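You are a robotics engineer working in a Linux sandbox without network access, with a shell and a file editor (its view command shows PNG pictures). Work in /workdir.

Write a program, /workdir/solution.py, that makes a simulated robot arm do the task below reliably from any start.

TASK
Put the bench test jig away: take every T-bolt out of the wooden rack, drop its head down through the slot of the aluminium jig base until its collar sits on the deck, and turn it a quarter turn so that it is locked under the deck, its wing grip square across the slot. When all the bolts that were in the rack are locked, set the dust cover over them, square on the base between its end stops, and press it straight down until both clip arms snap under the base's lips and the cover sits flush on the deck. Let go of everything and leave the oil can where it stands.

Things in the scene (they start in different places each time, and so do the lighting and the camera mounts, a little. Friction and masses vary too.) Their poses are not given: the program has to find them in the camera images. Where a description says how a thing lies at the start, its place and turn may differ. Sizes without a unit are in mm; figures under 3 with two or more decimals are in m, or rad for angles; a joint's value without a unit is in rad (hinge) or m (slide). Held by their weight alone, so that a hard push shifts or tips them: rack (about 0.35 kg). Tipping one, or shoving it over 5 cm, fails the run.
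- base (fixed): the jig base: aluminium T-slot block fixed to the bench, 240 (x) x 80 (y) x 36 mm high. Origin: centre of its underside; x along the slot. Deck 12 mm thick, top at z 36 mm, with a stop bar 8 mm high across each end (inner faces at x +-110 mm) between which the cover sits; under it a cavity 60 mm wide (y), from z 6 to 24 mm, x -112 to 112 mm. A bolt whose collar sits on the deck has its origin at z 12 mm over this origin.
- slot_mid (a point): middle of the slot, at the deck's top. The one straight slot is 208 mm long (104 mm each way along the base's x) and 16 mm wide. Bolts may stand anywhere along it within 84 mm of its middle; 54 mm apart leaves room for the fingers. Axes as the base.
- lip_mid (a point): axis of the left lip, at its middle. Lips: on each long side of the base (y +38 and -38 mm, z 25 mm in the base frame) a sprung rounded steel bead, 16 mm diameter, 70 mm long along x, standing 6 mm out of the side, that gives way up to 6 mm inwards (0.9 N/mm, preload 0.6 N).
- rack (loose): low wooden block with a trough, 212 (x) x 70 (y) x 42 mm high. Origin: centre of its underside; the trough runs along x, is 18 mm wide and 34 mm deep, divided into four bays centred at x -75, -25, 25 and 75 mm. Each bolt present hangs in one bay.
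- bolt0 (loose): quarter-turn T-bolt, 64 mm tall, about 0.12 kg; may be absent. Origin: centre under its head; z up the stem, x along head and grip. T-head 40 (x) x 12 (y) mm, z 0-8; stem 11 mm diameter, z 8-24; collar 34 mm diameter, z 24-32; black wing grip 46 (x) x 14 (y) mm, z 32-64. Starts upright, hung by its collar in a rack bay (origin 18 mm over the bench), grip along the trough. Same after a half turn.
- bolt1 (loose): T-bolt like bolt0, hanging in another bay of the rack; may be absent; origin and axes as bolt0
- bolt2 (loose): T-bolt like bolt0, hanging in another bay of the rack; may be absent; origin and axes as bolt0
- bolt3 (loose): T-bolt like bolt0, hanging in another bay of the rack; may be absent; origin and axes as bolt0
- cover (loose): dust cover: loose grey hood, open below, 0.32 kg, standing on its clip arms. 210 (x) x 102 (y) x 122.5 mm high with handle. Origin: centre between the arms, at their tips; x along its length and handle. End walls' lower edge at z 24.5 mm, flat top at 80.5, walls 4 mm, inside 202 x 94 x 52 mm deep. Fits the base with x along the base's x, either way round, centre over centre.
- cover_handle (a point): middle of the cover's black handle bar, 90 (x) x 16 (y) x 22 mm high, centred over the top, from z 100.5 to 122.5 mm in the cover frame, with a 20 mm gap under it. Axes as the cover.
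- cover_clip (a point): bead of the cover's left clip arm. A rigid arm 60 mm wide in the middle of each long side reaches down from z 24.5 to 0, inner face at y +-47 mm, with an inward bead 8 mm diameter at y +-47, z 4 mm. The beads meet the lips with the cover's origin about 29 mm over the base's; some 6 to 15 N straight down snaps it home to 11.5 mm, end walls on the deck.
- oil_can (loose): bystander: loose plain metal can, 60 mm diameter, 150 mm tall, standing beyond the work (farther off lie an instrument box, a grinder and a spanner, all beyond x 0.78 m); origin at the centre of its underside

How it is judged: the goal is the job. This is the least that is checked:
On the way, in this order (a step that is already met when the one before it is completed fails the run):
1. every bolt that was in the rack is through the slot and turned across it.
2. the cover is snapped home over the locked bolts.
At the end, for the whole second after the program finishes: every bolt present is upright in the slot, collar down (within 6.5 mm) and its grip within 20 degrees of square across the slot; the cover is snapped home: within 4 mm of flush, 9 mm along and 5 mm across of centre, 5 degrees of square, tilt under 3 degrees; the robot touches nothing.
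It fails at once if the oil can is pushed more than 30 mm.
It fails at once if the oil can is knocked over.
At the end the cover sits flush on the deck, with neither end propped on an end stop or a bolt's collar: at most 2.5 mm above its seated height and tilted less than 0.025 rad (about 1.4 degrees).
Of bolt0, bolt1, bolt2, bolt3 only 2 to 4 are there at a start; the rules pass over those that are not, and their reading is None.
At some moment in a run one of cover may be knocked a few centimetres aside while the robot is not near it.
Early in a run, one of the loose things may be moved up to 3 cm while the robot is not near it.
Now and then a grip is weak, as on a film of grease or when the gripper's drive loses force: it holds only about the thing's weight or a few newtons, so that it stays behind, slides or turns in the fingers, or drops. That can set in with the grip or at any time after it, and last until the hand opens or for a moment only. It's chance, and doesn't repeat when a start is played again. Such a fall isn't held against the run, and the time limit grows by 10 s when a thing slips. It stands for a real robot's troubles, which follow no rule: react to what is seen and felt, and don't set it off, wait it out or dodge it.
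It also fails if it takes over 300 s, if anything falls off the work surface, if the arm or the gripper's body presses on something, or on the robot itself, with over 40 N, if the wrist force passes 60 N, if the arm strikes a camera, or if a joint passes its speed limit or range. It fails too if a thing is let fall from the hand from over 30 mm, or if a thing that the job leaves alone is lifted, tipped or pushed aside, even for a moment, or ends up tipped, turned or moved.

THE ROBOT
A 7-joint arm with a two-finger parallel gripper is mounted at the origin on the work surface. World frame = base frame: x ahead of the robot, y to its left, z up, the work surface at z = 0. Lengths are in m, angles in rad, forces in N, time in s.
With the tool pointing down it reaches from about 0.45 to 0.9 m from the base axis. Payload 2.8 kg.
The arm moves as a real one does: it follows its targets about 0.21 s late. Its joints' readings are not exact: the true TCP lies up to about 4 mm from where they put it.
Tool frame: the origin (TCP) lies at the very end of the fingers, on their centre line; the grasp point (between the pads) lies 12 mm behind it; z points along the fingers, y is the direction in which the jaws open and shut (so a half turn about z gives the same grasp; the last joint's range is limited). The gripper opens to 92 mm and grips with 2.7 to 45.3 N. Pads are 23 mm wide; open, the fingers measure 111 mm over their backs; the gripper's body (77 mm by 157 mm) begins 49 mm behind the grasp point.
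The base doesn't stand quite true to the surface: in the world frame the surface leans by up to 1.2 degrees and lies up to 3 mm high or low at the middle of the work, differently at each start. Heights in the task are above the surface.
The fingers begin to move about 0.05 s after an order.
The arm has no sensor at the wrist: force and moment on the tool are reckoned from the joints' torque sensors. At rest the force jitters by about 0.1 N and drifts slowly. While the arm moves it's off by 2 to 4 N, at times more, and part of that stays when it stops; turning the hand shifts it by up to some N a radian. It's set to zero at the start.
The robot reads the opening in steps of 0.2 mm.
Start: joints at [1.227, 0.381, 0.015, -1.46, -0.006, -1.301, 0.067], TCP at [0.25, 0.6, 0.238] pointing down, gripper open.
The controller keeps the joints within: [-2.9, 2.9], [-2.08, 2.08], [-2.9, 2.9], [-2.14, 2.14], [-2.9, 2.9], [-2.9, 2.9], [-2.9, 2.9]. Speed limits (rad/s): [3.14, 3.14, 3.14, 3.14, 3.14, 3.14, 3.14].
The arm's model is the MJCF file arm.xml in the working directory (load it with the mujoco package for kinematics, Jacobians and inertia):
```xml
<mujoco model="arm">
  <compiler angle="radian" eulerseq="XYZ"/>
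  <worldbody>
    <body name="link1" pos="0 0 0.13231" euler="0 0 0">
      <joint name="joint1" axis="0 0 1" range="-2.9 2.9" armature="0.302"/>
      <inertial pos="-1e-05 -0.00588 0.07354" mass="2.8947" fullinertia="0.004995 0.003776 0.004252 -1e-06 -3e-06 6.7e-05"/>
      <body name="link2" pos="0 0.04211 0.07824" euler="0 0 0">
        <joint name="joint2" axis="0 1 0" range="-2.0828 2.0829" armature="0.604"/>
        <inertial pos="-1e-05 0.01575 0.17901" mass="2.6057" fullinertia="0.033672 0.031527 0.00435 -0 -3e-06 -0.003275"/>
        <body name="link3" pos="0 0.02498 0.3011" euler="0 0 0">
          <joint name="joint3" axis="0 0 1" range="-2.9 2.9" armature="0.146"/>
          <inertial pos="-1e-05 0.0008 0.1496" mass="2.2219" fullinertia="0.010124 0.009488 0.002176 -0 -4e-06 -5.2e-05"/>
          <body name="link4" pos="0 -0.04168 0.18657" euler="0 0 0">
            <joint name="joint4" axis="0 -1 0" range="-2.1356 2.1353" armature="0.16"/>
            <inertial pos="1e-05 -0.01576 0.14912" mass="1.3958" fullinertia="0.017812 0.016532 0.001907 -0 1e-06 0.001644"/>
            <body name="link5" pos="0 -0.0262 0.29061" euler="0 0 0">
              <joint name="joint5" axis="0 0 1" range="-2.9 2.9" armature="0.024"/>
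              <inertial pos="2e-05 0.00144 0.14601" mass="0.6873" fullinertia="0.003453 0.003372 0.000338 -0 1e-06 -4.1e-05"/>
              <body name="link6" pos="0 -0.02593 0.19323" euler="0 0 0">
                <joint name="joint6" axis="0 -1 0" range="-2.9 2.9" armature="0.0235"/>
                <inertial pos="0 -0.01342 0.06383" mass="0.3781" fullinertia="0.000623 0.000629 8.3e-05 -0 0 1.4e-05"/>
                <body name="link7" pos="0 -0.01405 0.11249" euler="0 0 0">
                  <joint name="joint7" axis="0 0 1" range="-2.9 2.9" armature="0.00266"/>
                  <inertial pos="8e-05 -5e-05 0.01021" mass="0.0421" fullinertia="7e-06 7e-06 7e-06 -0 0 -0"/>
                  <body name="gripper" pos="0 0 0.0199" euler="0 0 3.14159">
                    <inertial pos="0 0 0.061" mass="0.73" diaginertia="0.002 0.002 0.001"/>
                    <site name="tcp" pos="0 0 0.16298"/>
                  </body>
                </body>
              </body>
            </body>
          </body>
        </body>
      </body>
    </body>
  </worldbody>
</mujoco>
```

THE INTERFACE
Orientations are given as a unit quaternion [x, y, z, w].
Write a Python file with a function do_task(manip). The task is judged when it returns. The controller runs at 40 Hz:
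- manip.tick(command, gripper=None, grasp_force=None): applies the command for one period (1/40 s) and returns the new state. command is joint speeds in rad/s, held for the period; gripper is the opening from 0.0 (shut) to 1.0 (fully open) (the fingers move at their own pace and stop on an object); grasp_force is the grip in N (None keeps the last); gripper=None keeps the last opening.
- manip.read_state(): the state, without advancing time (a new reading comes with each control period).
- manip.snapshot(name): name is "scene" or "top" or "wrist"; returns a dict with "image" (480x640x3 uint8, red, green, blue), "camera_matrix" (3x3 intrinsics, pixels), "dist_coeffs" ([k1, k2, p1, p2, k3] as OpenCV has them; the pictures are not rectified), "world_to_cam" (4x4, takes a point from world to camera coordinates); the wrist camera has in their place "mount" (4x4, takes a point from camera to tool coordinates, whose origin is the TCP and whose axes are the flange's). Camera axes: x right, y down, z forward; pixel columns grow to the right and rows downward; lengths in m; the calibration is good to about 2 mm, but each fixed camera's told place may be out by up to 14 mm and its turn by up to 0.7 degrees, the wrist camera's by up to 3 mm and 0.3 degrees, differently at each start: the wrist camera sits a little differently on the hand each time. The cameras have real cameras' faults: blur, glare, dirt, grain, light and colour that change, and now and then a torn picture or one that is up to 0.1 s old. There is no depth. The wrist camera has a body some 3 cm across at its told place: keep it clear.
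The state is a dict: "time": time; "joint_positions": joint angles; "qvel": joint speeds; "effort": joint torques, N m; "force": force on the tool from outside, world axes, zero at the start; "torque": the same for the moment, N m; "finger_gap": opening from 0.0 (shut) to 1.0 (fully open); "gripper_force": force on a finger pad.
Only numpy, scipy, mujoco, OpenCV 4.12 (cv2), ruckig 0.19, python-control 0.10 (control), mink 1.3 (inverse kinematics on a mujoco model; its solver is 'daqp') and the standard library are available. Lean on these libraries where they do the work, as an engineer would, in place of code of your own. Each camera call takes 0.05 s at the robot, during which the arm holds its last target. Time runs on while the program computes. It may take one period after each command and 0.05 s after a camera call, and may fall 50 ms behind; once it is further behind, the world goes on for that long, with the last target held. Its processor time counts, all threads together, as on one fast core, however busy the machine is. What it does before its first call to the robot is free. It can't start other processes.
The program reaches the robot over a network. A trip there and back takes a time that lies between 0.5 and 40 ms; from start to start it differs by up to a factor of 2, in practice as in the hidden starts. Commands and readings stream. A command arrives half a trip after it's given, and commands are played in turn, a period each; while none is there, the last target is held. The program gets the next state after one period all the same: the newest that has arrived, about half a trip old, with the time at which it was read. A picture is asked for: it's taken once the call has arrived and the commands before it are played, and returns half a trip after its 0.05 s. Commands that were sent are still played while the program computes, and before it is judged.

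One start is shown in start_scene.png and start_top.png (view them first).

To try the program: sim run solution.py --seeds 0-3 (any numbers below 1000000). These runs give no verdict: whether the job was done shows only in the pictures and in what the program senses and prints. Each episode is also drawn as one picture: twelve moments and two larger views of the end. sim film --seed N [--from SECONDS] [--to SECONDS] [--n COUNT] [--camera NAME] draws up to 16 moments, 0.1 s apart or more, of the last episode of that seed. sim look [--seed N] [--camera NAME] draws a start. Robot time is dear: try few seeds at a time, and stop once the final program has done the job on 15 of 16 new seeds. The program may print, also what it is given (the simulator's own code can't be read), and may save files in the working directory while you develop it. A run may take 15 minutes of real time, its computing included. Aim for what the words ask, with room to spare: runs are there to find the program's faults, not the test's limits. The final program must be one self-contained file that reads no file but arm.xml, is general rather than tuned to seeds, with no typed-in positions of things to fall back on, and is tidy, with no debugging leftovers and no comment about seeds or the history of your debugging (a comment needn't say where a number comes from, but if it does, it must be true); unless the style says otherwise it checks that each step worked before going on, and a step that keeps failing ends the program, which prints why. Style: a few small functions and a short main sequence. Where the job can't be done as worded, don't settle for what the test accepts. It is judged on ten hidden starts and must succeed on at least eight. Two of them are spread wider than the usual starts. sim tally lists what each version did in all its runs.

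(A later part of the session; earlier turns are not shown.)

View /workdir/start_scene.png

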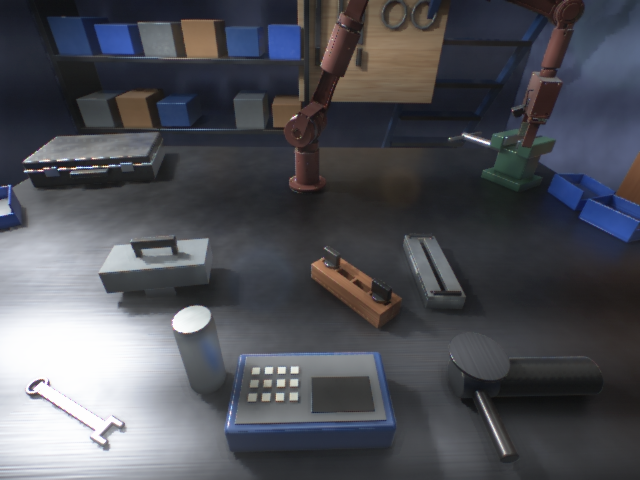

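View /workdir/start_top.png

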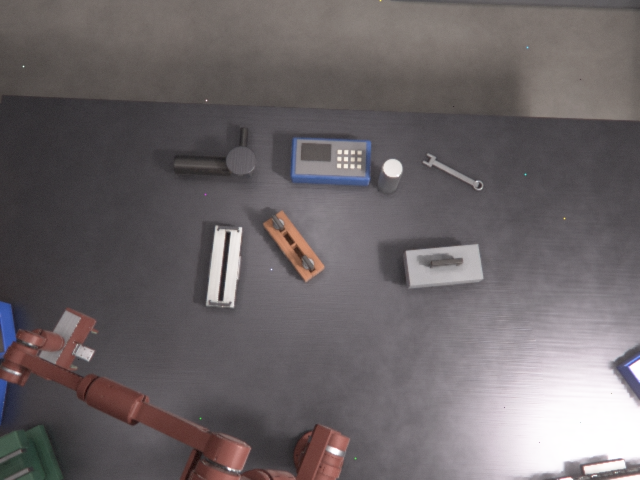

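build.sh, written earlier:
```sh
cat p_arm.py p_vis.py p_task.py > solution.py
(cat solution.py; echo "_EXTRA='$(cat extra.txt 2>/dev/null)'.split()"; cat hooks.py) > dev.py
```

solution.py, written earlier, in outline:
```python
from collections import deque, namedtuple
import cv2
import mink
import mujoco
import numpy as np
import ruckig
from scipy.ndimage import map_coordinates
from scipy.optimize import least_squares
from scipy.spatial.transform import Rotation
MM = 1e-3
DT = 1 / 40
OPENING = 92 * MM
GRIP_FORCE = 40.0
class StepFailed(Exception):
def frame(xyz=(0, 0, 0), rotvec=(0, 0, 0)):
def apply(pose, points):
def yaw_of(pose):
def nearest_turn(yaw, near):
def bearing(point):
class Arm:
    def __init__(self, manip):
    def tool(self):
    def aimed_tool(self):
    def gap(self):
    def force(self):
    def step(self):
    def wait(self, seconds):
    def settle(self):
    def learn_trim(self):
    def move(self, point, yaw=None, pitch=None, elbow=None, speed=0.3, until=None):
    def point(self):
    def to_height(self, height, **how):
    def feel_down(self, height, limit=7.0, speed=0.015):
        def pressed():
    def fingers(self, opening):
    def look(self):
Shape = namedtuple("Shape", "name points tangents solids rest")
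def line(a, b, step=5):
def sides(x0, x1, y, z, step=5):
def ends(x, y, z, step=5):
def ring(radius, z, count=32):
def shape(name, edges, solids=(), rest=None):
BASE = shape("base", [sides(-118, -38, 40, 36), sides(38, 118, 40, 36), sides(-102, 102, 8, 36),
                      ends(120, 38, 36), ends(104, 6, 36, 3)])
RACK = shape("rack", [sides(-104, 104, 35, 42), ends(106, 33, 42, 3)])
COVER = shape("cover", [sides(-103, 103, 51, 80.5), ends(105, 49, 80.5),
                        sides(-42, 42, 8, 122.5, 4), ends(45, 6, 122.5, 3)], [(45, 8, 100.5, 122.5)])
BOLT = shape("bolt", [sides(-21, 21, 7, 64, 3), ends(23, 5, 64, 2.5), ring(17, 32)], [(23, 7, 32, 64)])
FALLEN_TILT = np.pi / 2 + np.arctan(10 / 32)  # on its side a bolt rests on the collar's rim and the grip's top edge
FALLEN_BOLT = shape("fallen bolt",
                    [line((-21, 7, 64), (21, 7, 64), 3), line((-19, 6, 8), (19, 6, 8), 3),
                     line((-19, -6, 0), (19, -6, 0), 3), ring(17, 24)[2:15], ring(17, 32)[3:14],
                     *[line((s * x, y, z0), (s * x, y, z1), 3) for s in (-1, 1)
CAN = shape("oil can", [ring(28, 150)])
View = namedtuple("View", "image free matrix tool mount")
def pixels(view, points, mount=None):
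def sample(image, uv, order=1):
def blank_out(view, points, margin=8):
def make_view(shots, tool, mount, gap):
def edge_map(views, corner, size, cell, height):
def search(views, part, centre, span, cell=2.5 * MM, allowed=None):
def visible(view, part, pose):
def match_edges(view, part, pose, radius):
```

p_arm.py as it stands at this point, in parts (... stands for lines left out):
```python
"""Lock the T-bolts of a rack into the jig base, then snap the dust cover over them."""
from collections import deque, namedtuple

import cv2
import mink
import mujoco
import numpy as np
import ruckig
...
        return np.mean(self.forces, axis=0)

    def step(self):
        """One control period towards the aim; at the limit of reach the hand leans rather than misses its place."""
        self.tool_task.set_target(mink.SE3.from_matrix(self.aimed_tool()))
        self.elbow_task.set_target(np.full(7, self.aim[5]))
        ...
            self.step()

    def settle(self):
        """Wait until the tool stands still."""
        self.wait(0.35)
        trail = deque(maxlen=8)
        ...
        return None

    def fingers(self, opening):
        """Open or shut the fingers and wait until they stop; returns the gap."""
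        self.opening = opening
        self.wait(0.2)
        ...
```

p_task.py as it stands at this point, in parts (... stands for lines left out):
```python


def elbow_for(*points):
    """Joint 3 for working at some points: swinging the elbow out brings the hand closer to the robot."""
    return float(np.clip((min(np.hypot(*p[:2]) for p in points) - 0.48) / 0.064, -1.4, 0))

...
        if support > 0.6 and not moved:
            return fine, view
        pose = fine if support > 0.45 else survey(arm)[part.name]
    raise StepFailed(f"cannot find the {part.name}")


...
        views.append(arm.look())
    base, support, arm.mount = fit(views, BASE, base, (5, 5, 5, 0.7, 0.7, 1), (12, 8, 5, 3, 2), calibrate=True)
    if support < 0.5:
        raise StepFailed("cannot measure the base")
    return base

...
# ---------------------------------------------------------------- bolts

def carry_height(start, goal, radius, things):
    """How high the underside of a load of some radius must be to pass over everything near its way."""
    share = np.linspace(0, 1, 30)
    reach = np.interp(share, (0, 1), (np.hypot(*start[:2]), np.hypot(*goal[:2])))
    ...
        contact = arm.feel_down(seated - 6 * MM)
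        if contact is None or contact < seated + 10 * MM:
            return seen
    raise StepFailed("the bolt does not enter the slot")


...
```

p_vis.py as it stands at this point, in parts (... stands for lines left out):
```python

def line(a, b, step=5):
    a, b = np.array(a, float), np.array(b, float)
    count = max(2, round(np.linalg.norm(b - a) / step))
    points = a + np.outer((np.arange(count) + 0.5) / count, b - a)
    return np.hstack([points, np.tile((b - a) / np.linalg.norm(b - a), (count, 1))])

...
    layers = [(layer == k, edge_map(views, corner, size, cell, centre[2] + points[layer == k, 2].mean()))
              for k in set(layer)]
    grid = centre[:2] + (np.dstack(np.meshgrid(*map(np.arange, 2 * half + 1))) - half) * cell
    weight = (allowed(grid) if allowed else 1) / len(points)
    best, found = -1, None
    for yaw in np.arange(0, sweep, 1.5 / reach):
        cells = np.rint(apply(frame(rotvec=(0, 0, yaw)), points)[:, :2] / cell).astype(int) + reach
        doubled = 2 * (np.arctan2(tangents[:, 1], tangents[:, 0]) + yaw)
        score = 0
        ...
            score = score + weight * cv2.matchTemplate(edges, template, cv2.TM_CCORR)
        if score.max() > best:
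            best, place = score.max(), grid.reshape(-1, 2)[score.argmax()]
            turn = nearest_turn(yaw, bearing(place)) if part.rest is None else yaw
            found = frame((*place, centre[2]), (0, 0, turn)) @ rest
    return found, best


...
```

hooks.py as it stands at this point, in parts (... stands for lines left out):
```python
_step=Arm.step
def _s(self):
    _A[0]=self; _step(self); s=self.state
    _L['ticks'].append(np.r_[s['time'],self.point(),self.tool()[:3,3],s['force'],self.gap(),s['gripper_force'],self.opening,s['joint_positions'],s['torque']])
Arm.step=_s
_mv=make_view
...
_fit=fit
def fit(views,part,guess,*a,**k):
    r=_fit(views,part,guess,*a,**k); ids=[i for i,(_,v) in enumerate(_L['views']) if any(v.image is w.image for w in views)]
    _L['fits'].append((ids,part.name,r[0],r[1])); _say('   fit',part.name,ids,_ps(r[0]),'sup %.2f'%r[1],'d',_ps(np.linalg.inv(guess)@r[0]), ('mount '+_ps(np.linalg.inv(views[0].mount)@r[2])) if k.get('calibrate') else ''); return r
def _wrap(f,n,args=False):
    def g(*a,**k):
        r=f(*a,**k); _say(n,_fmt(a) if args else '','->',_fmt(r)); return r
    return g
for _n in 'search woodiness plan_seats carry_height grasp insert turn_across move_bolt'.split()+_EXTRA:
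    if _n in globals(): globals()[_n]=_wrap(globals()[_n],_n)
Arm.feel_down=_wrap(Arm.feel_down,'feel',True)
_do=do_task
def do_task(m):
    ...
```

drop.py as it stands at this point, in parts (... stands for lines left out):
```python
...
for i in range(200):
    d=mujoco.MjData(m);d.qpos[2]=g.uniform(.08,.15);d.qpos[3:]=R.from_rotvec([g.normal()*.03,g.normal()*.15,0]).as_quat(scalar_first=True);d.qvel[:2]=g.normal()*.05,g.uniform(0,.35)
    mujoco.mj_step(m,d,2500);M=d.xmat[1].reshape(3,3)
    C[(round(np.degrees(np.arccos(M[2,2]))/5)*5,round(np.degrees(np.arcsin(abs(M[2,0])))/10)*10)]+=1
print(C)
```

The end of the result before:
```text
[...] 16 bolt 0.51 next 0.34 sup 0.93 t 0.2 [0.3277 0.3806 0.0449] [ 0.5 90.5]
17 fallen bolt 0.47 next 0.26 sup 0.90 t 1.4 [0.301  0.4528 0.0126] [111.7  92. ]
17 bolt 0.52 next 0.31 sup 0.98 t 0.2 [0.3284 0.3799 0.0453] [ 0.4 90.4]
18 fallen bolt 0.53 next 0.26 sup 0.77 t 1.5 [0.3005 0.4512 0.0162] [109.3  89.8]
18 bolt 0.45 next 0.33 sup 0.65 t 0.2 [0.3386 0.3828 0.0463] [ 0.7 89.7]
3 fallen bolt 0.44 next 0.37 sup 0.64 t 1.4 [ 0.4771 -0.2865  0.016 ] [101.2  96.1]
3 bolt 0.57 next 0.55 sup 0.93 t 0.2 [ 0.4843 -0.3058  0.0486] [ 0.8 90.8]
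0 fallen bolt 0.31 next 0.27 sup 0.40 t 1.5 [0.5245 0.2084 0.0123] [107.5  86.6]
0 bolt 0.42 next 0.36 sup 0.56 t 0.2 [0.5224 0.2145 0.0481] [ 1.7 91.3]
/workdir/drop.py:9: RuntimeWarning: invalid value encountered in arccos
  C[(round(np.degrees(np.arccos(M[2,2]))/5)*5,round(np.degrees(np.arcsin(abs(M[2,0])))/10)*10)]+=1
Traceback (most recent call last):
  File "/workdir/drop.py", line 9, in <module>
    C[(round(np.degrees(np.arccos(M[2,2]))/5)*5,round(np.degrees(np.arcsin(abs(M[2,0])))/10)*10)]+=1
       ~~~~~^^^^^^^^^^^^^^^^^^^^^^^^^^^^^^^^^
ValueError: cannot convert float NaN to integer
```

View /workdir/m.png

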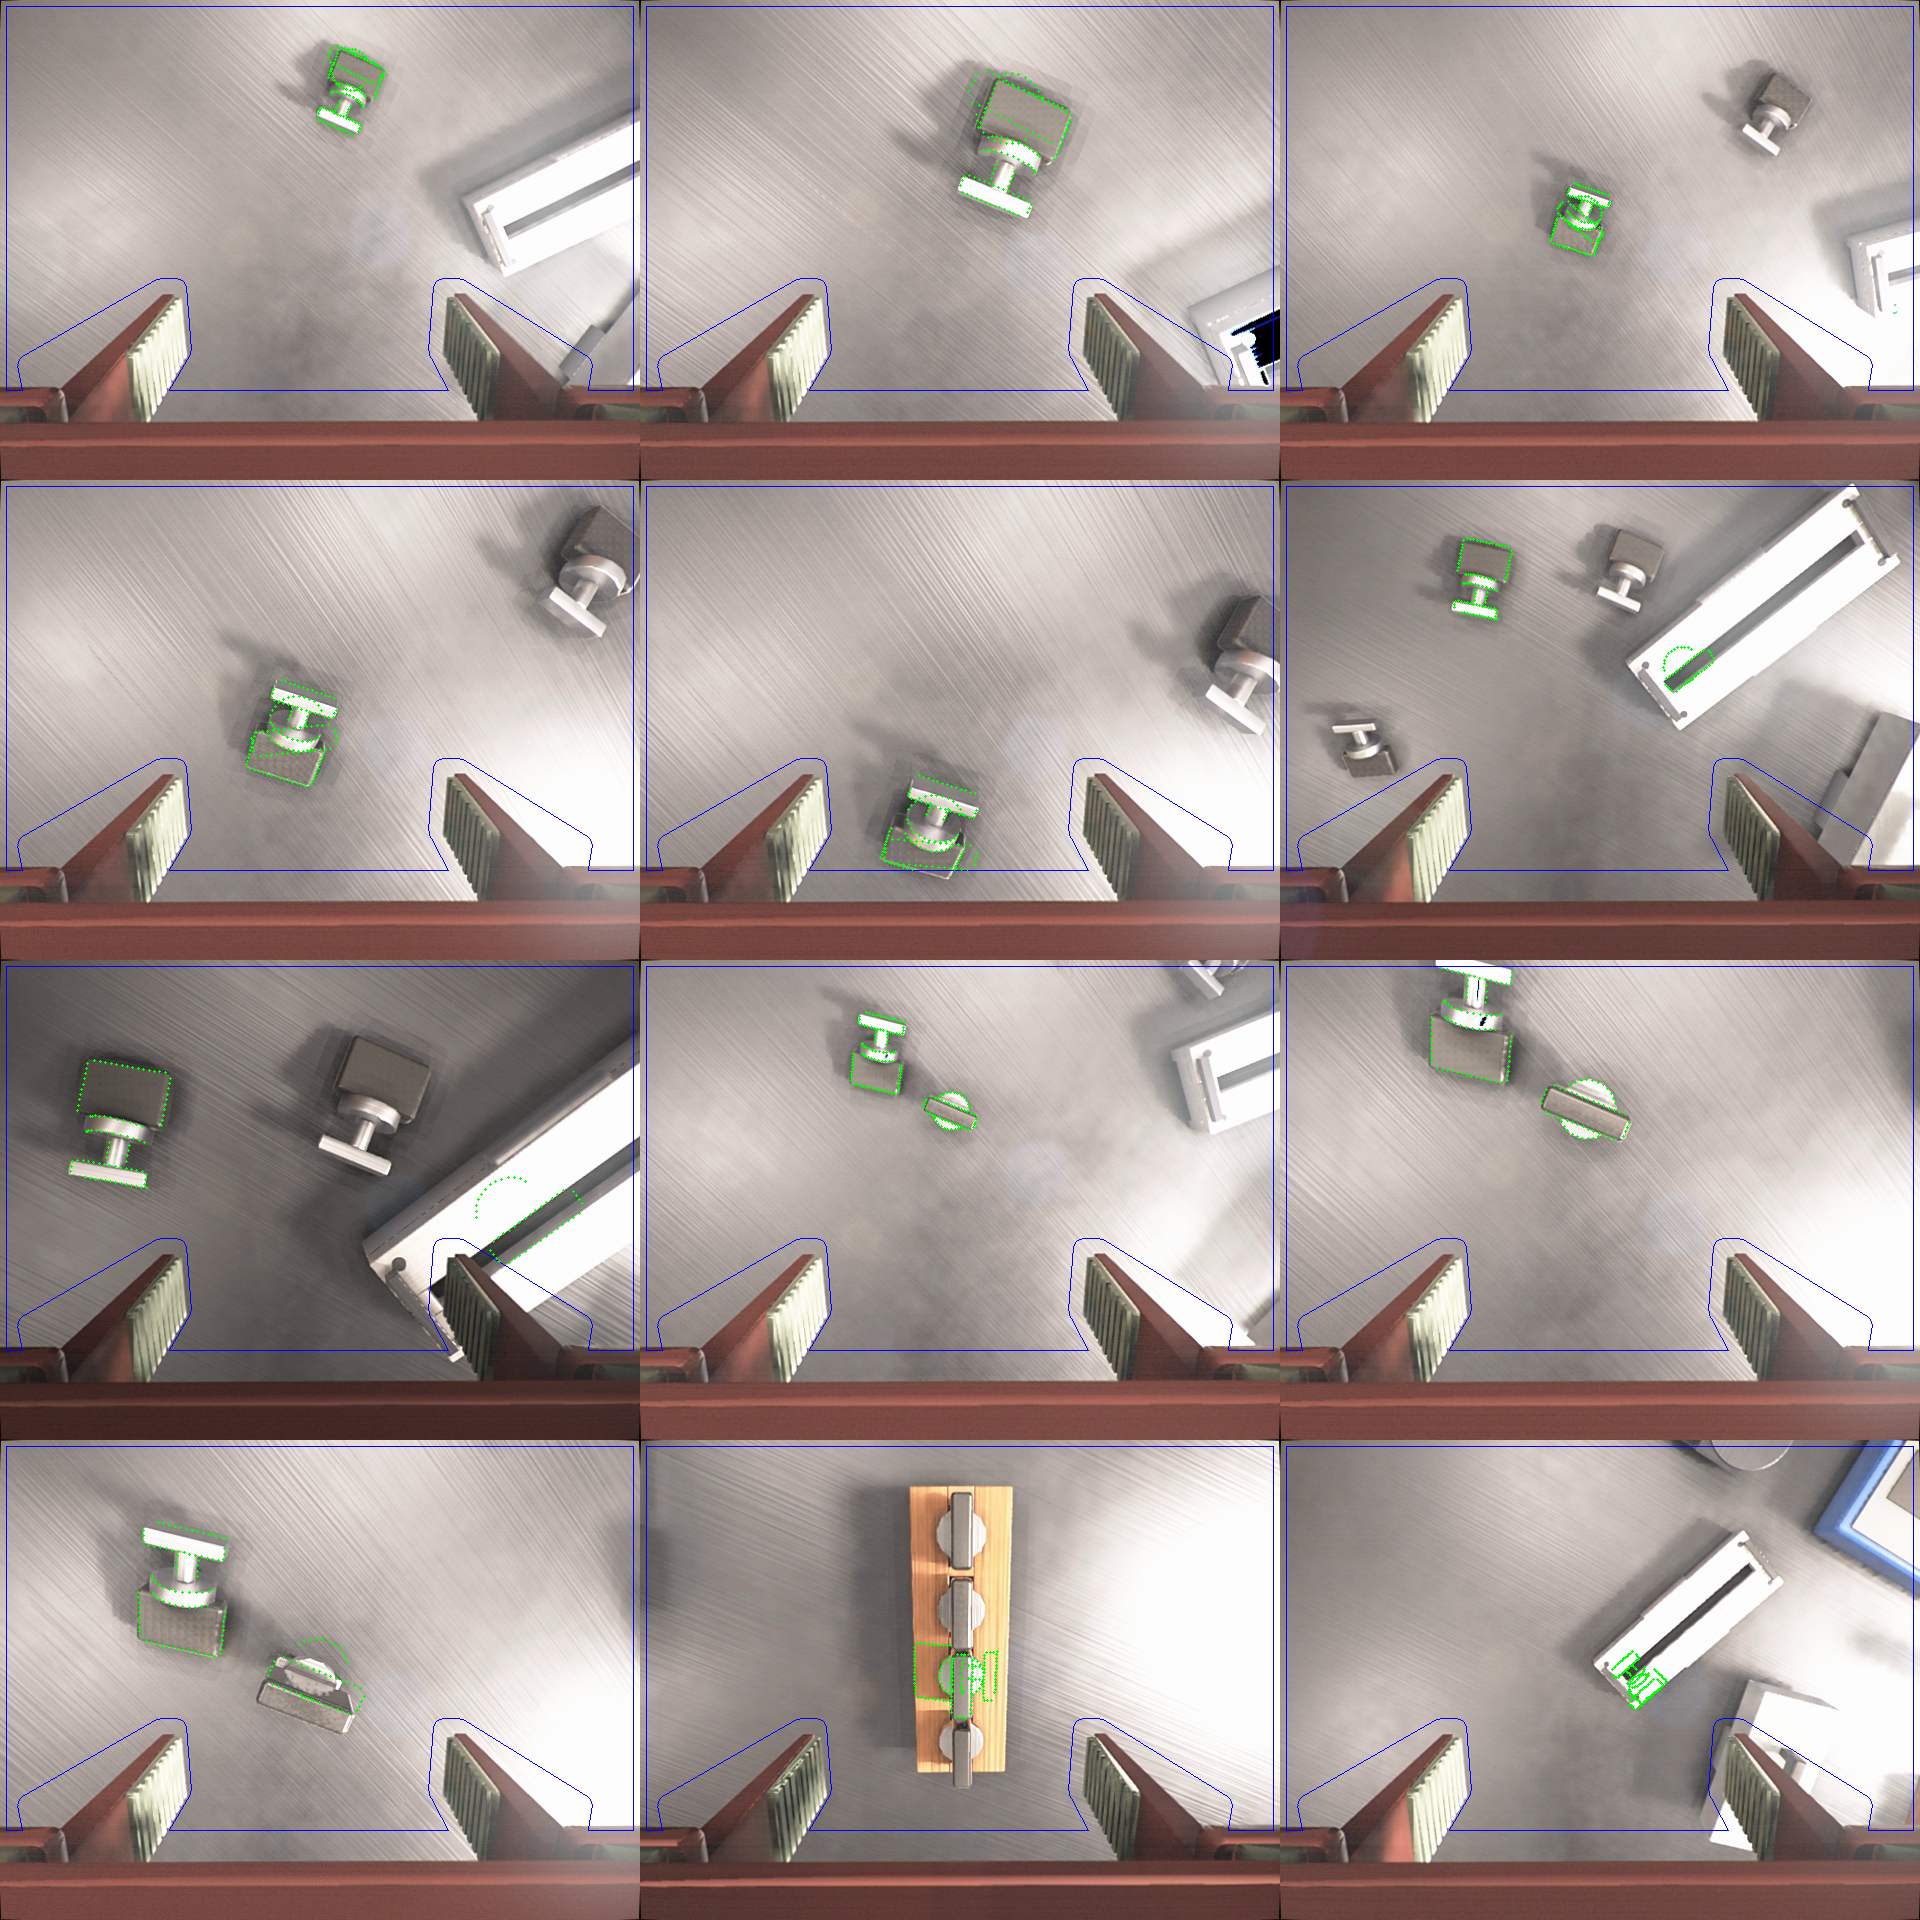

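```bash
cd /workdir; sed -i 's/np.arccos(M\[2,2\])/np.arccos(np.clip(M[2,2],-1,1))/; s/np.arcsin(abs(M\[2,0\]))/np.arcsin(min(1,abs(M[2,0])))/' drop.py; python drop.py
cat > p_arm.py <<'E'
"""Lock the T-bolts of a rack into the jig base, then snap the dust cover over them.

Everything is found with the wrist camera, by fitting the parts' edges to its pictures.
Poses are 4x4 matrices in the world frame. A hand pose has its origin at the TCP, z up the
fingers, x towards the camera and y across the jaws, so it is parallel to an upright part it grips.
"""
from collections import deque, namedtuple

import cv2
import mink
import mujoco
import numpy as np
import ruckig
from numpy.linalg import inv, norm
from scipy.ndimage import map_coordinates
from scipy.optimize import least_squares
from scipy.spatial.transform import Rotation

cv2.setNumThreads(1)

MM = 1e-3
DT = 1 / 40
OPENING = 92 * MM
GRIP_FORCE = 40.0
SAFE_HEIGHT = 0.2           # of the TCP: the empty hand passes over everything
BAYS = np.array([-75, -25, 25, 75]) * MM
SEAT_SPACING = 47 * MM
SEAT_LIMIT = 79 * MM        # farthest a bolt is put from the slot's middle
BOLT_SEATED = 12 * MM       # heights of the parts' origins over the base's
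COVER_SEATED = 11.5 * MM
BOLT_GRIP = 38 * MM         # heights of the TCP over a gripped part's origin
COVER_GRIP = 100 * MM
STANDING_PITCH = np.radians(60)  # of the hand as it sets a fallen bolt back on its head
BULK = {name: np.array(size) * MM for name, size in  # half length, half width, height with bolts or handle
        {"base": (120, 46, 76), "rack": (106, 35, 82), "cover": (105, 51, 123), "oil can": (30, 30, 150)}.items()}


class StepFailed(Exception):
    """A step keeps failing and the job cannot go on."""


# ---------------------------------------------------------------- geometry

def frame(xyz=(0, 0, 0), rotvec=(0, 0, 0)):
    pose = np.eye(4)
    pose[:3, :3] = Rotation.from_rotvec(rotvec).as_matrix()
    pose[:3, 3] = xyz
    return pose


def upright(xyz, yaw):
    return frame(xyz, (0, 0, yaw))


def pitched(pose, angle):
    return pose @ frame(rotvec=(0, angle, 0))


def raised(pose, rise):
    return frame((0, 0, rise)) @ pose


def apply(pose, points):
    return np.asarray(points) @ pose[:3, :3].T + pose[:3, 3]


def polar(radius, angle, height):
    return np.array([radius * np.cos(angle), radius * np.sin(angle), height])


def bearing(vector):
    return np.arctan2(vector[1], vector[0])


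def yaw_of(pose):
    return bearing(pose[:, 0])


def tilt_of(pose):
    return np.arccos(np.clip(pose[2, 2], -1, 1))


def wrapped(angle, near=0.0, period=2 * np.pi):
    return near + (angle - near + period / 2) % period - period / 2


def outward(pose):
    """The pose or its half turn, whichever has x pointing away from the robot."""
    return pose if pose[:2, 0] @ pose[:2, 3] >= 0 else pose @ upright((0, 0, 0), np.pi)


def squared(pose, base):
    """A nearly upright pose with its tilt replaced by the bench's, which the base shows best."""
    if tilt_of(pose) > np.radians(5):
        return pose
    local = inv(base) @ pose
    return base @ upright(local[:3, 3], yaw_of(local))


def distance_to(name, pose, points):
    """Distance of each point from the box that a thing takes up."""
    return norm(np.maximum(np.abs(apply(inv(pose), points)) - BULK[name], 0), axis=-1)


# ---------------------------------------------------------------- arm

FLIP = frame(rotvec=(np.pi, 0, 0))  # between a hand pose and the robot's tool frame


class Arm:
    """Moves the hand on arcs round the robot. The aim is (radius, bearing, height, yaw, pitch, roll, joint 3)."""

    def __init__(self, manip):
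        self.manip = manip
        model = mujoco.MjModel.from_xml_path("arm.xml")
        model.jnt_range[3, 1] = -0.3  # the elbow never straightens
        self.plan, self.sensed = mink.Configuration(model), mink.Configuration(model)
        self.tool_task = mink.FrameTask("tcp", "site", position_cost=50.0, orientation_cost=1.0)
        self.elbow_task = mink.PostureTask(model, cost=[0, 0, 1, 0, 0, 0, 0])
        self.limits = [mink.ConfigurationLimit(model, min_distance_from_limits=0.02)]
        self.mount = np.array(manip.snapshot("wrist")["mount"])
        self.state = manip.read_state()
        self.sent = np.array(self.state["joint_positions"])
        self.plan.update(self.sent)
        self.aim, self.rate = self.aim_for(self.tool() @ FLIP, self.sent[2]), np.zeros(7)
        self.trim, self.rests = np.zeros(7), 0
        self.loads = deque([0.0] * 4, maxlen=4)
        self.opening, self.squeeze = OPENING, GRIP_FORCE

    @staticmethod
    def aim_for(hand, elbow):
        yaw, pitch, roll = Rotation.from_matrix(hand[:3, :3]).as_euler("ZYX")
        angle = bearing(hand[:, 3])
        return np.array([norm(hand[:2, 3]), angle, hand[2, 3], wrapped(yaw, angle + 0.4 * elbow), pitch, roll, elbow])

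    def hand(self):
        """The hand pose that is aimed at."""
        return frame(polar(*self.aim[:3]), Rotation.from_euler("ZYX", self.aim[3:6]).as_rotvec())

    def tool(self):
        """The tool pose by the joints' readings."""
        self.sensed.update(np.array(self.state["joint_positions"]))
        return self.sensed.get_transform_frame_to_world("tcp", "site").as_matrix()

    def gap(self):
        return self.state["finger_gap"] * OPENING

    def empty(self):
        return self.gap() < 8 * MM

    def grip_weak(self):
        return self.state["gripper_force"] < 0.7 * self.squeeze

    def step(self):
        """One control period towards the aim; at the limit of reach the hand leans rather than misses its place."""
        self.tool_task.set_target(mink.SE3.from_matrix(self.hand() @ FLIP))
        self.elbow_task.set_target(np.full(7, self.aim[6]))
        for _ in range(2):
            speed = mink.solve_ik(self.plan, [self.tool_task, self.elbow_task], DT, "daqp",
                                  damping=1e-3, limits=self.limits)
            self.plan.integrate_inplace(speed, DT)
        command = np.clip((self.plan.q + self.trim - self.sent) / DT, -2.2, 2.2)
        self.sent = self.sent + command * DT
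        self.state = self.manip.tick(command, self.opening / OPENING, self.squeeze)
        self.loads.append(self.state["force"][2])

    def wait(self, seconds):
        self.rate = np.zeros(7)
        for _ in range(round(seconds / DT)):
            self.step()

    def settle(self):
        """Wait until the tool stands still."""
        self.wait(0.35)
        trail = deque(maxlen=8)
        for _ in range(60):
            self.step()
            trail.append(self.tool()[:3, 3])
            if len(trail) == 8 and np.ptp(trail, axis=0).max() < 0.25 * MM:
                return

    def move(self, hand, elbow=None, speed=0.3, until=None):
        """Move the hand to a pose; returns False if the condition `until` cut the move short."""
        request, path = ruckig.InputParameter(7), ruckig.Trajectory(7)
        request.current_position, request.current_velocity = list(self.aim), list(self.rate)
        request.target_position = list(self.aim_for(hand, self.aim[6] if elbow is None else elbow))
        request.max_velocity = [speed, speed / self.aim[0], speed, 1.3, 0.7, 0.7, 0.9]
        request.max_acceleration = [0.6, 1.0, 0.6, 3.0, 1.5, 1.5, 1.5]
        request.max_jerk = [5 * limit for limit in request.max_acceleration]
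        request.synchronization = ruckig.Synchronization.Phase
        ruckig.Ruckig(7).calculate(request, path)
        for t in np.arange(DT, path.duration + DT, DT):
            self.aim, self.rate, _ = map(np.array, path.at_time(min(t, path.duration)))
            self.step()
            if until and until():
                return False
        return True

    def rise_to(self, height, **how):
        return self.move(raised(self.hand(), max(height - self.aim[2], 0)), **how)

    def feel(self, hand, limit=7.0, speed=0.015):
        """Go down to a pose, or until something pushes back; returns the height of that contact, or None."""
        resting = np.mean(self.loads)

        def pressed():
            return np.mean(self.loads) - resting > limit

        self.move(hand, speed=speed, until=pressed)
        for _ in range(18):
            if pressed():
                self.aim[2] = self.tool()[2, 3]
                self.wait(0.3)
                return self.aim[2]
            self.wait(DT)
        return None

    def fingers(self, opening, squeeze=GRIP_FORCE):
        """Open or shut the fingers and wait until they stop; returns the gap."""
        self.opening, self.squeeze = opening, squeeze
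        self.wait(0.2)
        for _ in range(15):
            before = self.gap()
            self.wait(0.1)
            if abs(self.gap() - before) < 0.3 * MM:
                break
        return self.gap()

    def look(self, hand, elbow=None, speed=0.3):
        """A view from a pose. The rest in free air also shows the steady offset of the joints from their targets."""
        self.opening = OPENING
        self.move(hand, elbow, speed)
        self.settle()
        shots = [self.manip.snapshot("wrist") for _ in range(3)]
        self.step()
        self.rests += 1
        self.trim += max(1 / self.rests, 0.25) * (self.plan.q - self.state["joint_positions"])
        return make_view(shots, self.tool(), self.mount, self.gap())


def elbow_for(points):
    """Joint 3 for working at some points: swinging the elbow out brings the hand closer to the robot."""
    return float(np.clip((norm(np.atleast_2d(points)[:, :2], axis=1).min() - 0.48) / 0.064, -1.4, 0))


def pitch_for(pose):
    """How far the hand must lean outwards to reach a pose that is too close even with the elbow swung out."""
    along = max(pose[:2, 0] @ pose[:2, 3] / norm(pose[:2, 3]), 0.5)
    return float(np.clip((0.385 - norm(pose[:2, 3])) / (0.295 * along), 0, 0.35))
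E
python - <<'E'
s=open('p_vis.py').read()
s=s.replace("np.linalg.norm","norm").replace("np.linalg.inv","inv")
s=s.replace('''            turn = nearest_turn(yaw, bearing(place)) if part.rest is None else yaw
            found = frame((*place, centre[2]), (0, 0, turn)) @ rest
    return found, best''','''            found = upright((*place, centre[2]), yaw)
    return outward(found) if part.rest is None else found @ rest, best''')
s=s.replace("apply(frame(rotvec=(0, 0, yaw)), points)","apply(upright((0, 0, 0), yaw), points)")
s=s.replace("    weight = (allowed(grid) if allowed else 1) / len(points)","    weight = (allowed(np.dstack([grid, np.full(grid.shape[:2], centre[2])])) if allowed else 1) / len(points)")
open('p_vis.py','w').write(s)
E
cat > p_task.py <<'E'


# ---------------------------------------------------------------- finding things

def survey(arm):
    """Three high views that take in the whole work area."""
    angles = np.array([0.5, 0, -0.5]) * (1 if arm.aim[1] > 0 else -1)
    arm.rise_to(SAFE_HEIGHT)
    return [arm.look(upright(polar(0.65, angle, 0.44), angle), 0, speed=0.5) for angle in angles]


def find(views, part, things):
    """Rough pose of a part anywhere in the work area, away from the other things."""
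    def allowed(points):
        return np.prod([distance_to(name, pose, points) > 0.01
                        for name, pose in things.items() if name != part.name], axis=0)

    middle, span = ((0.76, 0, 0), (0.1, 0.5)) if part is CAN else ((0.55, 0, 0), (0.23, 0.52))
    rough, _ = search(views, part, np.array(middle), span, allowed=allowed)
    pose, support, _ = fit(views, part, rough, (4, 4, 6, 0.7, 0.7, 2))
    if support < 0.3 and part is not CAN:
        raise StepFailed(f"cannot find the {part.name}")
    return pose


def relocate(arm, part, things, elbow, height, rises=(0,), tilt=0.7):
    """Measure a loose part from straight above, following it if it has been moved; returns the view of it."""
    arm.rise_to(SAFE_HEIGHT)
    for attempt, aside in enumerate((0, 0, 0.06, -0.06, 0)):
        known = outward(things[part.name])
        view = arm.look(upright(known[:3, 3], yaw_of(known)) @ frame((-0.012, aside, height)), elbow)
        guesses = [search([view], part, known[:3, 3] + (0, 0, rise), 0.1)[0] for rise in rises]
        pose, support, _ = max((fit([view], part, guess, (5, 5, 5 + tilt, tilt, tilt, 2), (12, 7, 4, 2.5, 2))
                                for guess in guesses), key=lambda result: result[1])
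        if support > 0.55:
            things[part.name] = pose
            shift = inv(known) @ pose
            if attempt > 1 or (norm(shift[:2, 3]) < 0.015 and abs(yaw_of(shift)) < 0.15):
                return view
        elif attempt in (1, 3):
            things[part.name] = find(survey(arm), part, things)
    raise StepFailed(f"cannot see the {part.name} clearly")


def measure_base(arm, base, elbow):
    """The base's exact pose. Turning the hand above it also shows how the camera really sits on the hand."""
    views = [arm.look(base @ upright((0, 0, height), turn), elbow)
             for turn, height in ((np.pi / 2, 0.21), (-np.pi / 2, 0.21), (0, 0.21), (0, 0.12))]
    base, support, arm.mount = fit(views, BASE, base, (5, 5, 5, 0.7, 0.7, 1), (12, 8, 5, 3, 2), calibrate=True)
    if support < 0.5:
        raise StepFailed("cannot measure the base")
    return base


def woodiness(view, rack, x, y, z):
    """How orange the picture is on both sides of the trough, y and z mm out and up, near a place along the rack."""
    spots = apply(rack, [(x + dx * MM, side * y * MM, z * MM) for dx in range(-6, 7, 2) for side in (-1, 1)])
    red, blue = (sample(view.image[..., c], pixels(view, spots)) for c in (0, 2))
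    return np.median((red - blue) / (red + blue + 1))


def bolts_in_rack(arm, things, least_support=0.0):
    """Poses of the bolts that hang in the rack, where their grey collars hide the wood beside the trough."""
    view = relocate(arm, RACK, things, elbow_for(apply(things["rack"], np.outer(BAYS, (1, 0, 0)))), 0.22)
    rack = things["rack"]
    fits = [fit([view], BOLT, rack @ frame((x, 0, 18 * MM)), (2, 1.5, 1, 0.5, 0.5, 3), (5, 3, 2))
            for x in BAYS if woodiness(view, rack, x, 13, 50) < 0.6 * woodiness(view, rack, x, 27, 42)]
    return [pose for pose, support, _ in fits if support >= least_support]


# ---------------------------------------------------------------- gripping and carrying

def let_go(arm, opening):
    arm.fingers(opening)
    arm.rise_to(SAFE_HEIGHT)


def grasp(arm, hand, width, opening):
    """Come down along the fingers and shut them; returns whether they hold something of the right width."""
    arm.opening = opening
    arm.move(raised(hand @ frame((0, 0, 0.04)), max(arm.aim[2] - hand[2, 3] - 0.13, 0)))
    arm.move(hand @ frame((0, 0, 0.04)))
    arm.settle()
    return arm.feel(hand, limit=9, speed=0.04) is None and abs(arm.fingers(0) - width) < 3 * MM


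def carry_height(start, goal, radius, things):
    """How high the underside of a load of some radius must be to pass over everything near its way."""
    way = [polar(*place) for place in np.linspace(*[(norm(p[:2]), bearing(p), 0) for p in (start, goal)], 30)]
    return 0.02 + max([0.06] + [pose[2, 3] + BULK[name][2] for name, pose in things.items()
                                if distance_to(name, pose, way).min() < radius + 0.04])


def carry(arm, goal, hang, radius, things, elbow, speed=0.3):
    """Lift what is held (it hangs so far below the TCP) and bring it over a goal; returns whether it is still held.

    If the grip is felt to weaken during the lift, the load is put back where it came from.
    """
    start = arm.hand()
    height = max(hang + carry_height(start[:3, 3], goal[:3, 3], radius, things), start[2, 3] + 0.04)
    if not arm.rise_to(height, speed=0.15, until=arm.grip_weak):
        if not arm.empty():
            arm.move(raised(start, 2 * MM), speed=0.08, until=arm.empty)
            arm.wait(0.3)
        return False
    return arm.move(raised(goal, height - goal[2, 3]), elbow, speed, until=arm.empty)


# ---------------------------------------------------------------- fallen bolts

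def hand_clearance(hands, things):
    """Least distance from the gripper's body, the camera and the wrist to any of the things, over some hand poses."""
    body = [(x, y, z) for x in (-39, 0, 39) for y in (-79, -40, 0, 40, 79) for z in (61, 110)]
    outline = np.array(body + [(85, 0, 130), (40, 0, 200), (40, 0, 290), (-40, 0, 200), (-40, 0, 290)]) * MM
    return min(distance_to(name, pose, apply(hand, outline)).min() for hand in hands for name, pose in things.items())


def bench_height(base, point):
    return base[2, 3] - base[:2, 2] @ (point[:2] - base[:2, 3])


def clear_spot(things):
    """The place on the bench with most room to stand a bolt up; x is where the lying bolt's head should point."""
    spots = []
    for angle in np.linspace(-1.05, 1.05, 15):
        point = polar(0.55, angle, bench_height(things["base"], polar(0.55, angle, 0)))
        spots += [upright(point, angle + side * np.pi / 2) for side in (-1, 1)]

    def room(spot):
        standing = pitched(upright(spot[:3, 3] + (0, 0, 0.045), bearing(spot[:, 3])), STANDING_PITCH)
        return hand_clearance([spot, pitched(spot, STANDING_PITCH - FALLEN_TILT), standing], things)

    return max(spots, key=room)


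def ledges(things, near):
    """Where a bolt dropped near a point can have come to rest: (shapes, height, test of the points allowed)."""
    def off_things(points):
        return np.prod([distance_to(name, pose, points) > 0.005 for name, pose in things.items()], axis=0)

    yield (BOLT, FALLEN_BOLT), bench_height(things["base"], near), off_things
    for name, shapes, top in (("base", (BOLT, FALLEN_BOLT), 36), ("base", (BOLT,), 12),
                              ("rack", (BOLT, FALLEN_BOLT), 42), ("cover", (BOLT, FALLEN_BOLT), 80.5)):
        if distance_to(name, things[name], (*near[:2], 0)) < 0.1:
            yield shapes, things[name][2, 3] + top * MM, lambda p, name=name: distance_to(name, things[name], p) < 0.005


def find_stray(arm, things, near, others):
    """Pose of a bolt that was dropped near a point; `others` are the bolts that are accounted for."""
    arm.rise_to(SAFE_HEIGHT)
    over = upright((*near[:2], 0.27), bearing(near))
    views = [arm.look(over @ frame((0, y, 0)), elbow_for(near)) for y in (-0.05, 0.05)]
    cover, score = search(views, COVER, things["cover"][:3, 3], 0.1)
    if score > 0.5:
        things["cover"] = cover
    for view in views:
        for bolt in others:
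            blank_out(view, apply(bolt, BOLT.points), margin=2)
    found = [(*search(views, part, np.array([*near[:2], height]), 0.13, 1.5 * MM, allowed), part)
             for shapes, height, allowed in ledges(things, near) for part in shapes]
    for rough, _, part in sorted(found, key=lambda result: -result[1])[:3]:
        middle = apply(rough, (0, 0, 0.03))
        over = upright((*middle[:2], max(middle[2] + 0.13, 0.17)), bearing(middle))
        close = [arm.look(over @ frame((-0.04, y, 0)), elbow_for(middle)) for y in (-0.025, 0.025)]
        pose, support, _ = fit(close, part, rough, (3, 3, 4, 5, 5, 5), (10, 6, 4, 2.5))
        if support > 0.65:
            return pose
    raise StepFailed("cannot find the bolt that was dropped")


def grasp_fallen(arm, hand):
    """Grip a lying bolt by the ends of its wings, with the fingertips just off whatever it lies on."""
    arm.opening = 64 * MM
    arm.move(raised(hand, arm.aim[2] - hand[2, 3]))
    arm.move(raised(hand, 0.03), speed=0.15)
    arm.settle()
    floor = arm.feel(raised(hand, -0.014), limit=6, speed=0.02)
    arm.move(raised(arm.hand(), 2.5 * MM))
    arm.wait(0.3)
    return (floor is None or floor < hand[2, 3] + 8 * MM) and abs(arm.fingers(0) - 46 * MM) < 4 * MM


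def set_down(arm, hand):
    """Lower a held bolt onto the bench, where the hand will be about at a pose, and back off along the fingers."""
    arm.move(raised(hand, 0.02), speed=0.15)
    arm.settle()
    arm.feel(raised(hand, -0.015), limit=6)
    arm.fingers(70 * MM)
    arm.move(arm.hand() @ frame((0, 0, 0.06)), speed=0.15)


def handle_fallen(arm, things, bolt):
    """Lay a fallen bolt at a clear spot or, if it lies there already, stand it up; returns where it was left."""
    spot = clear_spot(things)
    lying = upright(apply(bolt, (0, 0, 47 * MM)), bearing(-bolt[:, 2]))
    shift = inv(spot) @ lying
    if norm(shift[:2, 3]) < 0.04 and abs(yaw_of(shift)) < 0.6:
        hand = pitched(lying, STANDING_PITCH - FALLEN_TILT)
        goal = pitched(upright(spot[:3, 3] + (0, 0, 47 * MM), bearing(spot[:, 3])), STANDING_PITCH)
    else:
        hand = max((pitched(outward(lying), pitch) for pitch in (0, -0.35, 0.35, -0.7, 0.7)),
                   key=lambda pose: min(hand_clearance([pose], things), 0.01))
        goal = raised(spot, 0.012) @ inv(lying) @ hand
    if grasp_fallen(arm, hand) and carry(arm, goal, 0.03, 0.06, things, 0):
        set_down(arm, goal)
    left_at = arm.tool()[:3, 3] if arm.opening == 0 else goal[:3, 3]
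    let_go(arm, 70 * MM)
    return left_at


def recover_bolt(arm, things, near, others):
    """Pose of a dropped bolt, once it stands upright again."""
    for _ in range(5):
        bolt = find_stray(arm, things, near, others)
        if tilt_of(bolt) < np.pi / 4:
            return outward(bolt)
        near = handle_fallen(arm, things, bolt)
    raise StepFailed("cannot stand the dropped bolt up")


# ---------------------------------------------------------------- bolts

def plan_seats(base, count, can):
    """Places along the slot, nearest first, that keep the hand clear of the oil can and within easy reach."""
    row = (np.arange(count) - (count - 1) / 2) * SEAT_SPACING

    def merit(shift):
        points = apply(base, np.outer(row + shift, (1, 0, 0)))[:, :2]
        clear = norm(points - can[:2, 3], axis=1).min() - 0.15
        reach = norm(points, axis=1).min() - 0.47
        return 10 * min(clear, 0) + min(reach, 0) - 0.1 * abs(shift)

    return row + max(np.linspace(-1, 1, 41) * (SEAT_LIMIT - row[-1]), key=merit)


def insert(arm, seated):
    """Lower the held bolt through the slot; returns how far above the pose `seated` its collar landed, or None."""
    for aside in np.array([0, 1.5, -1.5, 3, -3]) * MM:
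        hand = seated @ frame((0, aside, 0))
        if not arm.move(raised(hand, 32 * MM), speed=0.15, until=arm.empty):
            return None
        arm.settle()
        if arm.empty():
            return None
        contact = arm.feel(raised(hand, -10 * MM))
        excess = (arm.aim[2] if contact is None else contact) - seated[2, 3]
        if excess < 17 * MM:
            return excess
    raise StepFailed("the bolt does not enter the slot")


def turn_across(arm, hand, base):
    """Turn the bolt between the open fingers square to the slot, holding it lightly so that it can centre itself."""
    if arm.feel(hand, speed=0.03) is not None:
        return
    arm.fingers(0, squeeze=8.0)
    centre = arm.aim[1] + 0.4 * arm.aim[6]
    across = wrapped(yaw_of(base) + np.pi / 2, 0.9 * arm.aim[3] + 0.1 * centre, np.pi)
    arm.move(hand @ upright((0, 0, 0), across - arm.aim[3]))
    arm.wait(0.6)
    arm.fingers(26 * MM)


def inspect_seat(arm, seat):
    """Pose of the bolt that sits on its collar near a seat, or None."""
    arm.rise_to(seat[2, 3] + 0.12)
    for back in (0.05, 0.02):
        view = arm.look(seat @ frame((-back, 0, 0.16)))
        rough, _ = search([view], BOLT, seat[:3, 3], 0.016, MM)
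        pose, support, _ = fit([view], BOLT, rough, (2, 2, 3, 1, 1, 4), (5, 3, 2))
        offset = (inv(seat) @ pose)[:3, 3]
        if support > 0.65 and abs(offset[1]) < 5 * MM and abs(offset[2]) < 7 * MM:
            return pose
    return None


def lock_bolt(arm, things, bolt, x, elbow):
    """Take an upright bolt to a place along the slot and lock it there.

    Returns its locked pose and the error that touch showed in the deck's height, or (None, where it was lost).
    """
    base = things["base"]
    seat, grip = base @ frame((x, 0, BOLT_SEATED)), frame((0, 0, BOLT_GRIP))
    pitch = max(pitch_for(bolt), pitch_for(seat))
    seated = pitched(seat @ grip, pitch)
    held = grasp(arm, pitched(squared(bolt @ grip, base), pitch), 14 * MM, 36 * MM)
    excess = insert(arm, seated) if held and carry(arm, seated, BOLT_GRIP, 0.03, things, elbow) else None
    if excess is None:
        lost_at = arm.tool()[:3, 3]
        let_go(arm, 36 * MM)
        return None, lost_at
    arm.fingers(24 * MM)
    turn_across(arm, raised(seat @ grip, 1.5 * MM), base)
    for _ in range(3):
        pose = inspect_seat(arm, seat)
        if pose is None:
            break
        if abs(wrapped(yaw_of(inv(base) @ pose) - np.pi / 2, 0, np.pi)) < np.radians(10):
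            return pose, excess
        hand = raised(outward(squared(pose @ grip, base)), seat[2, 3] - pose[2, 3] + 1.5 * MM)
        arm.opening = 28 * MM
        arm.move(raised(hand, 0.05))
        arm.settle()
        turn_across(arm, hand, base)
    return None, seat[:3, 3]


def lock_bolts(arm, things):
    """Lock every bolt of the rack in the slot, and correct the base's height by what their collars touched."""
    count = len(bolts_in_rack(arm, things))
    if count == 0:
        raise StepFailed("no bolts seen in the rack")
    seats = plan_seats(things["base"], count, things["oil can"])
    elbow = elbow_for(apply(things["base"], np.outer(seats, (1, 0, 0))))
    things["base"] = measure_base(arm, things["base"], elbow)
    locked, deck_errors, lost_at = [], [0.0], None
    for _ in range(count + 6):
        racked = bolts_in_rack(arm, things, 0.0 if lost_at is None else 0.7)
        if len(racked) + len(locked) < count:
            bolt = recover_bolt(arm, things, things["rack"][:3, 3] if lost_at is None else lost_at, racked + locked)
        else:
            bolt = racked[0]
        x = max([seats[len(locked)]] + [(inv(things["base"]) @ pose)[0, 3] + 42 * MM for pose in locked])
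        pose, outcome = lock_bolt(arm, things, bolt, min(x, 82 * MM), elbow)
        if pose is None:
            lost_at = outcome
            continue
        lost_at = None
        locked.append(pose)
        deck_errors.append(outcome)
        if len(locked) == count:
            things["base"] = raised(things["base"], np.clip(np.median(deck_errors), -4 * MM, 4 * MM))
            return
    raise StepFailed(f"only {len(locked)} of {count} bolts could be locked")


# ---------------------------------------------------------------- cover

def cover_is_home(cover, base):
    local = inv(base @ frame((0, 0, COVER_SEATED))) @ cover
    return (np.all(np.abs(local[:3, 3]) < np.array([6.5, 4, 3]) * MM) and tilt_of(local) < np.radians(1.4)
            and abs(wrapped(yaw_of(local), 0, np.pi)) < np.radians(3))


def place_cover(arm, things):
    """Carry the cover to the base and press it down; notes where it should be looked for afterwards."""
    base, grip = things["base"], frame((0, 0, COVER_GRIP))
    home = base @ frame((0, 0, COVER_SEATED)) @ grip
    others = {name: pose for name, pose in things.items() if name != "cover"}
    if (grasp(arm, squared(things["cover"] @ grip, base), 16 * MM, 50 * MM)
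            and carry(arm, home, COVER_GRIP, 0.12, others, elbow_for(base[:3, 3]), speed=0.25)
            and arm.move(home @ frame((0, 0, 0.05)), speed=0.12, until=arm.empty)):
        arm.settle()
        if not arm.empty():
            arm.feel(home @ frame((0, 0, -0.024)), limit=22, speed=0.02)
    tool = arm.tool()
    things["cover"] = upright((*tool[:2, 3], bench_height(base, tool[:3, 3])), yaw_of(tool))
    let_go(arm, 50 * MM)


def fit_cover(arm, things):
    relocate(arm, COVER, things, elbow_for(things["cover"][:3, 3]), 0.27)
    for _ in range(4):
        place_cover(arm, things)
        relocate(arm, COVER, things, elbow_for(things["cover"][:3, 3]), 0.28, rises=(0.008, 0.035, 0.06), tilt=8)
        if cover_is_home(things["cover"], things["base"]):
            return
    raise StepFailed("the cover does not seat on the base")


def do_task(manip):
    arm, things = Arm(manip), {}
    try:
        views = survey(arm)
        for part in (BASE, COVER, RACK, CAN):
            things[part.name] = find(views, part, things)
        lock_bolts(arm, things)
        fit_cover(arm, things)
        print("Done: the bolts are locked and the cover is home.")
    except StepFailed as failure:
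        print("Stopped:", failure)
E
sed -i "s/self.point()/self.hand()[:3,3]/; s/Arm.feel_down=_wrap(Arm.feel_down,/Arm.feel=_wrap(Arm.feel,/; s/'search woodiness plan_seats carry_height grasp insert turn_across move_bolt'/'search woodiness plan_seats carry grasp insert lock_bolt clear_spot find_stray grasp_fallen handle_fallen cover_is_home inspect_seat'/" hooks.py; sh build.sh
cat > dry.py <<'E'
import numpy as np, solution as S
from solution import *
np.set_printoptions(precision=2,suppress=True,linewidth=200)
class Fake:
    def __init__(s): s.q=np.array([1.227,0.381,0.015,-1.46,-0.006,-1.301,0.067]); s.t=0; s.Q=[];s.V=[]; s.g=1
    def snapshot(s,n): return dict(mount=np.eye(4))
    def read_state(s): return dict(time=s.t,joint_positions=s.q.copy(),force=np.zeros(3),finger_gap=max(s.g,.5),gripper_force=40)
    def tick(s,c,g,f): s.q=s.q+c*DT; s.t+=DT; s.Q.append(s.q); s.V.append(c); s.g=g; s.E=max(getattr(s,'E',0),np.degrees(norm(Rotation.from_matrix((inv(a.hand()@FLIP)@a.tool())[:3,:3]).as_rotvec()))); return s.read_state()
for b in (-1.05,1.05):
  for side in (-1,1):
    m=Fake();a=Arm(m); spot=upright(polar(.55,b,0),b+side*np.pi/2); S.clear_spot=lambda t:spot
    things=dict(base=upright((.5,0,0),0))
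    for pose in (upright((.42,.1,0),1.),upright((.6,-.2,0),4.), spot@upright((0,0,0),-np.pi/2)):
        a.move(upright((*pose[:2,3],.2),bearing(pose[:,3])),elbow_for(pose[:3,3])); m.Q=[];m.V=[];m.E=0;t=m.t
        handle_fallen(a,things,pose@FALLEN_BOLT.rest); q=a.aim.copy()
        a.move(upright(polar(.55,b,.27),b),0)
        print(b,side,'%.1fs'%(m.t-t),np.min(m.Q,0),np.max(m.Q,0),np.abs(m.V).max(0).max().round(2),round(m.E,1),q[3:5])
E
python dry.py
```

```text
[0.         0.11963482]
Counter({(90, 90): 76, (0, 0): 69, (105, 0): 55})
-1.05 -1 20.6s [-1.39 -0.12 -0.87 -2.12 -0.61 -1.42 -2.35] [ 1.46  0.81  0.   -1.67  1.02 -0.6   1.65] 2.2 47.2 [ 0.52 -0.7 ]
-1.05 -1 19.1s [-0.98  0.17 -0.   -1.93 -0.   -1.31  0.06] [-0.25  0.57  0.   -1.55  0.   -0.75  1.64] 1.3 1.9 [-2.62  0.  ]
-1.05 -1 21.2s [-1.08  0.09 -0.   -2.01 -0.81 -2.31  0.04] [-0.6   1.08  0.   -0.93  0.2  -0.87  2.58] 2.2 6.3 [-1.05  1.05]
-1.05 1 20.6s [-0.98 -0.12 -0.87 -2.12 -0.76 -1.4   0.05] [ 1.46  0.81  0.   -1.67  0.08 -0.6   2.49] 2.2 20.6 [-2.62 -0.7 ]
-1.05 1 19.1s [-0.98  0.17 -0.   -1.93 -0.   -1.31 -1.5 ] [-0.25  0.57  0.   -1.55  0.   -0.75  0.47] 1.3 1.9 [0.52 0.  ]
-1.05 1 21.2s [-1.4   0.09 -0.   -1.93 -0.15 -2.31 -2.44] [-0.9   1.08  0.   -0.93  0.83 -0.88  0.07] 2.2 6.4 [-1.05  1.05]
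1.05 -1 20.9s [ 0.7  -0.12 -0.87 -2.12 -0.61 -1.42 -2.35] [ 1.46  0.81  0.   -1.67  1.02 -0.6   1.65] 2.2 30.0 [ 2.62 -0.7 ]
1.05 -1 20.6s [-0.26  0.17 -0.   -1.93 -0.   -1.31  0.06] [ 1.12  0.57  0.   -1.55  0.   -0.75  1.64] 1.3 1.9 [-0.52 -0.  ]
1.05 -1 21.3s [ 1.02  0.09 -0.   -2.01 -0.81 -2.31  0.04] [ 1.5   1.08  0.   -0.93  0.2  -0.87  2.58] 2.2 6.3 [1.05 1.05]
1.05 1 20.0s [ 1.07 -0.12 -0.87 -2.12 -0.76 -1.4   0.05] [ 1.5   0.81  0.   -1.67  0.08 -0.6   2.49] 2.2 20.6 [-0.52 -0.7 ]
1.05 1 20.6s [-0.26  0.17 -0.   -1.93 -0.   -1.31 -1.5 ] [ 1.12  0.57  0.   -1.55  0.   -0.75  0.47] 1.3 1.9 [2.62 0.  ]
1.05 1 21.3s [ 0.7   0.09 -0.   -1.93 -0.15 -2.31 -2.44] [ 1.2   1.08  0.   -0.93  0.83 -0.88  0.07] 2.2 6.4 [1.05 1.05]
```

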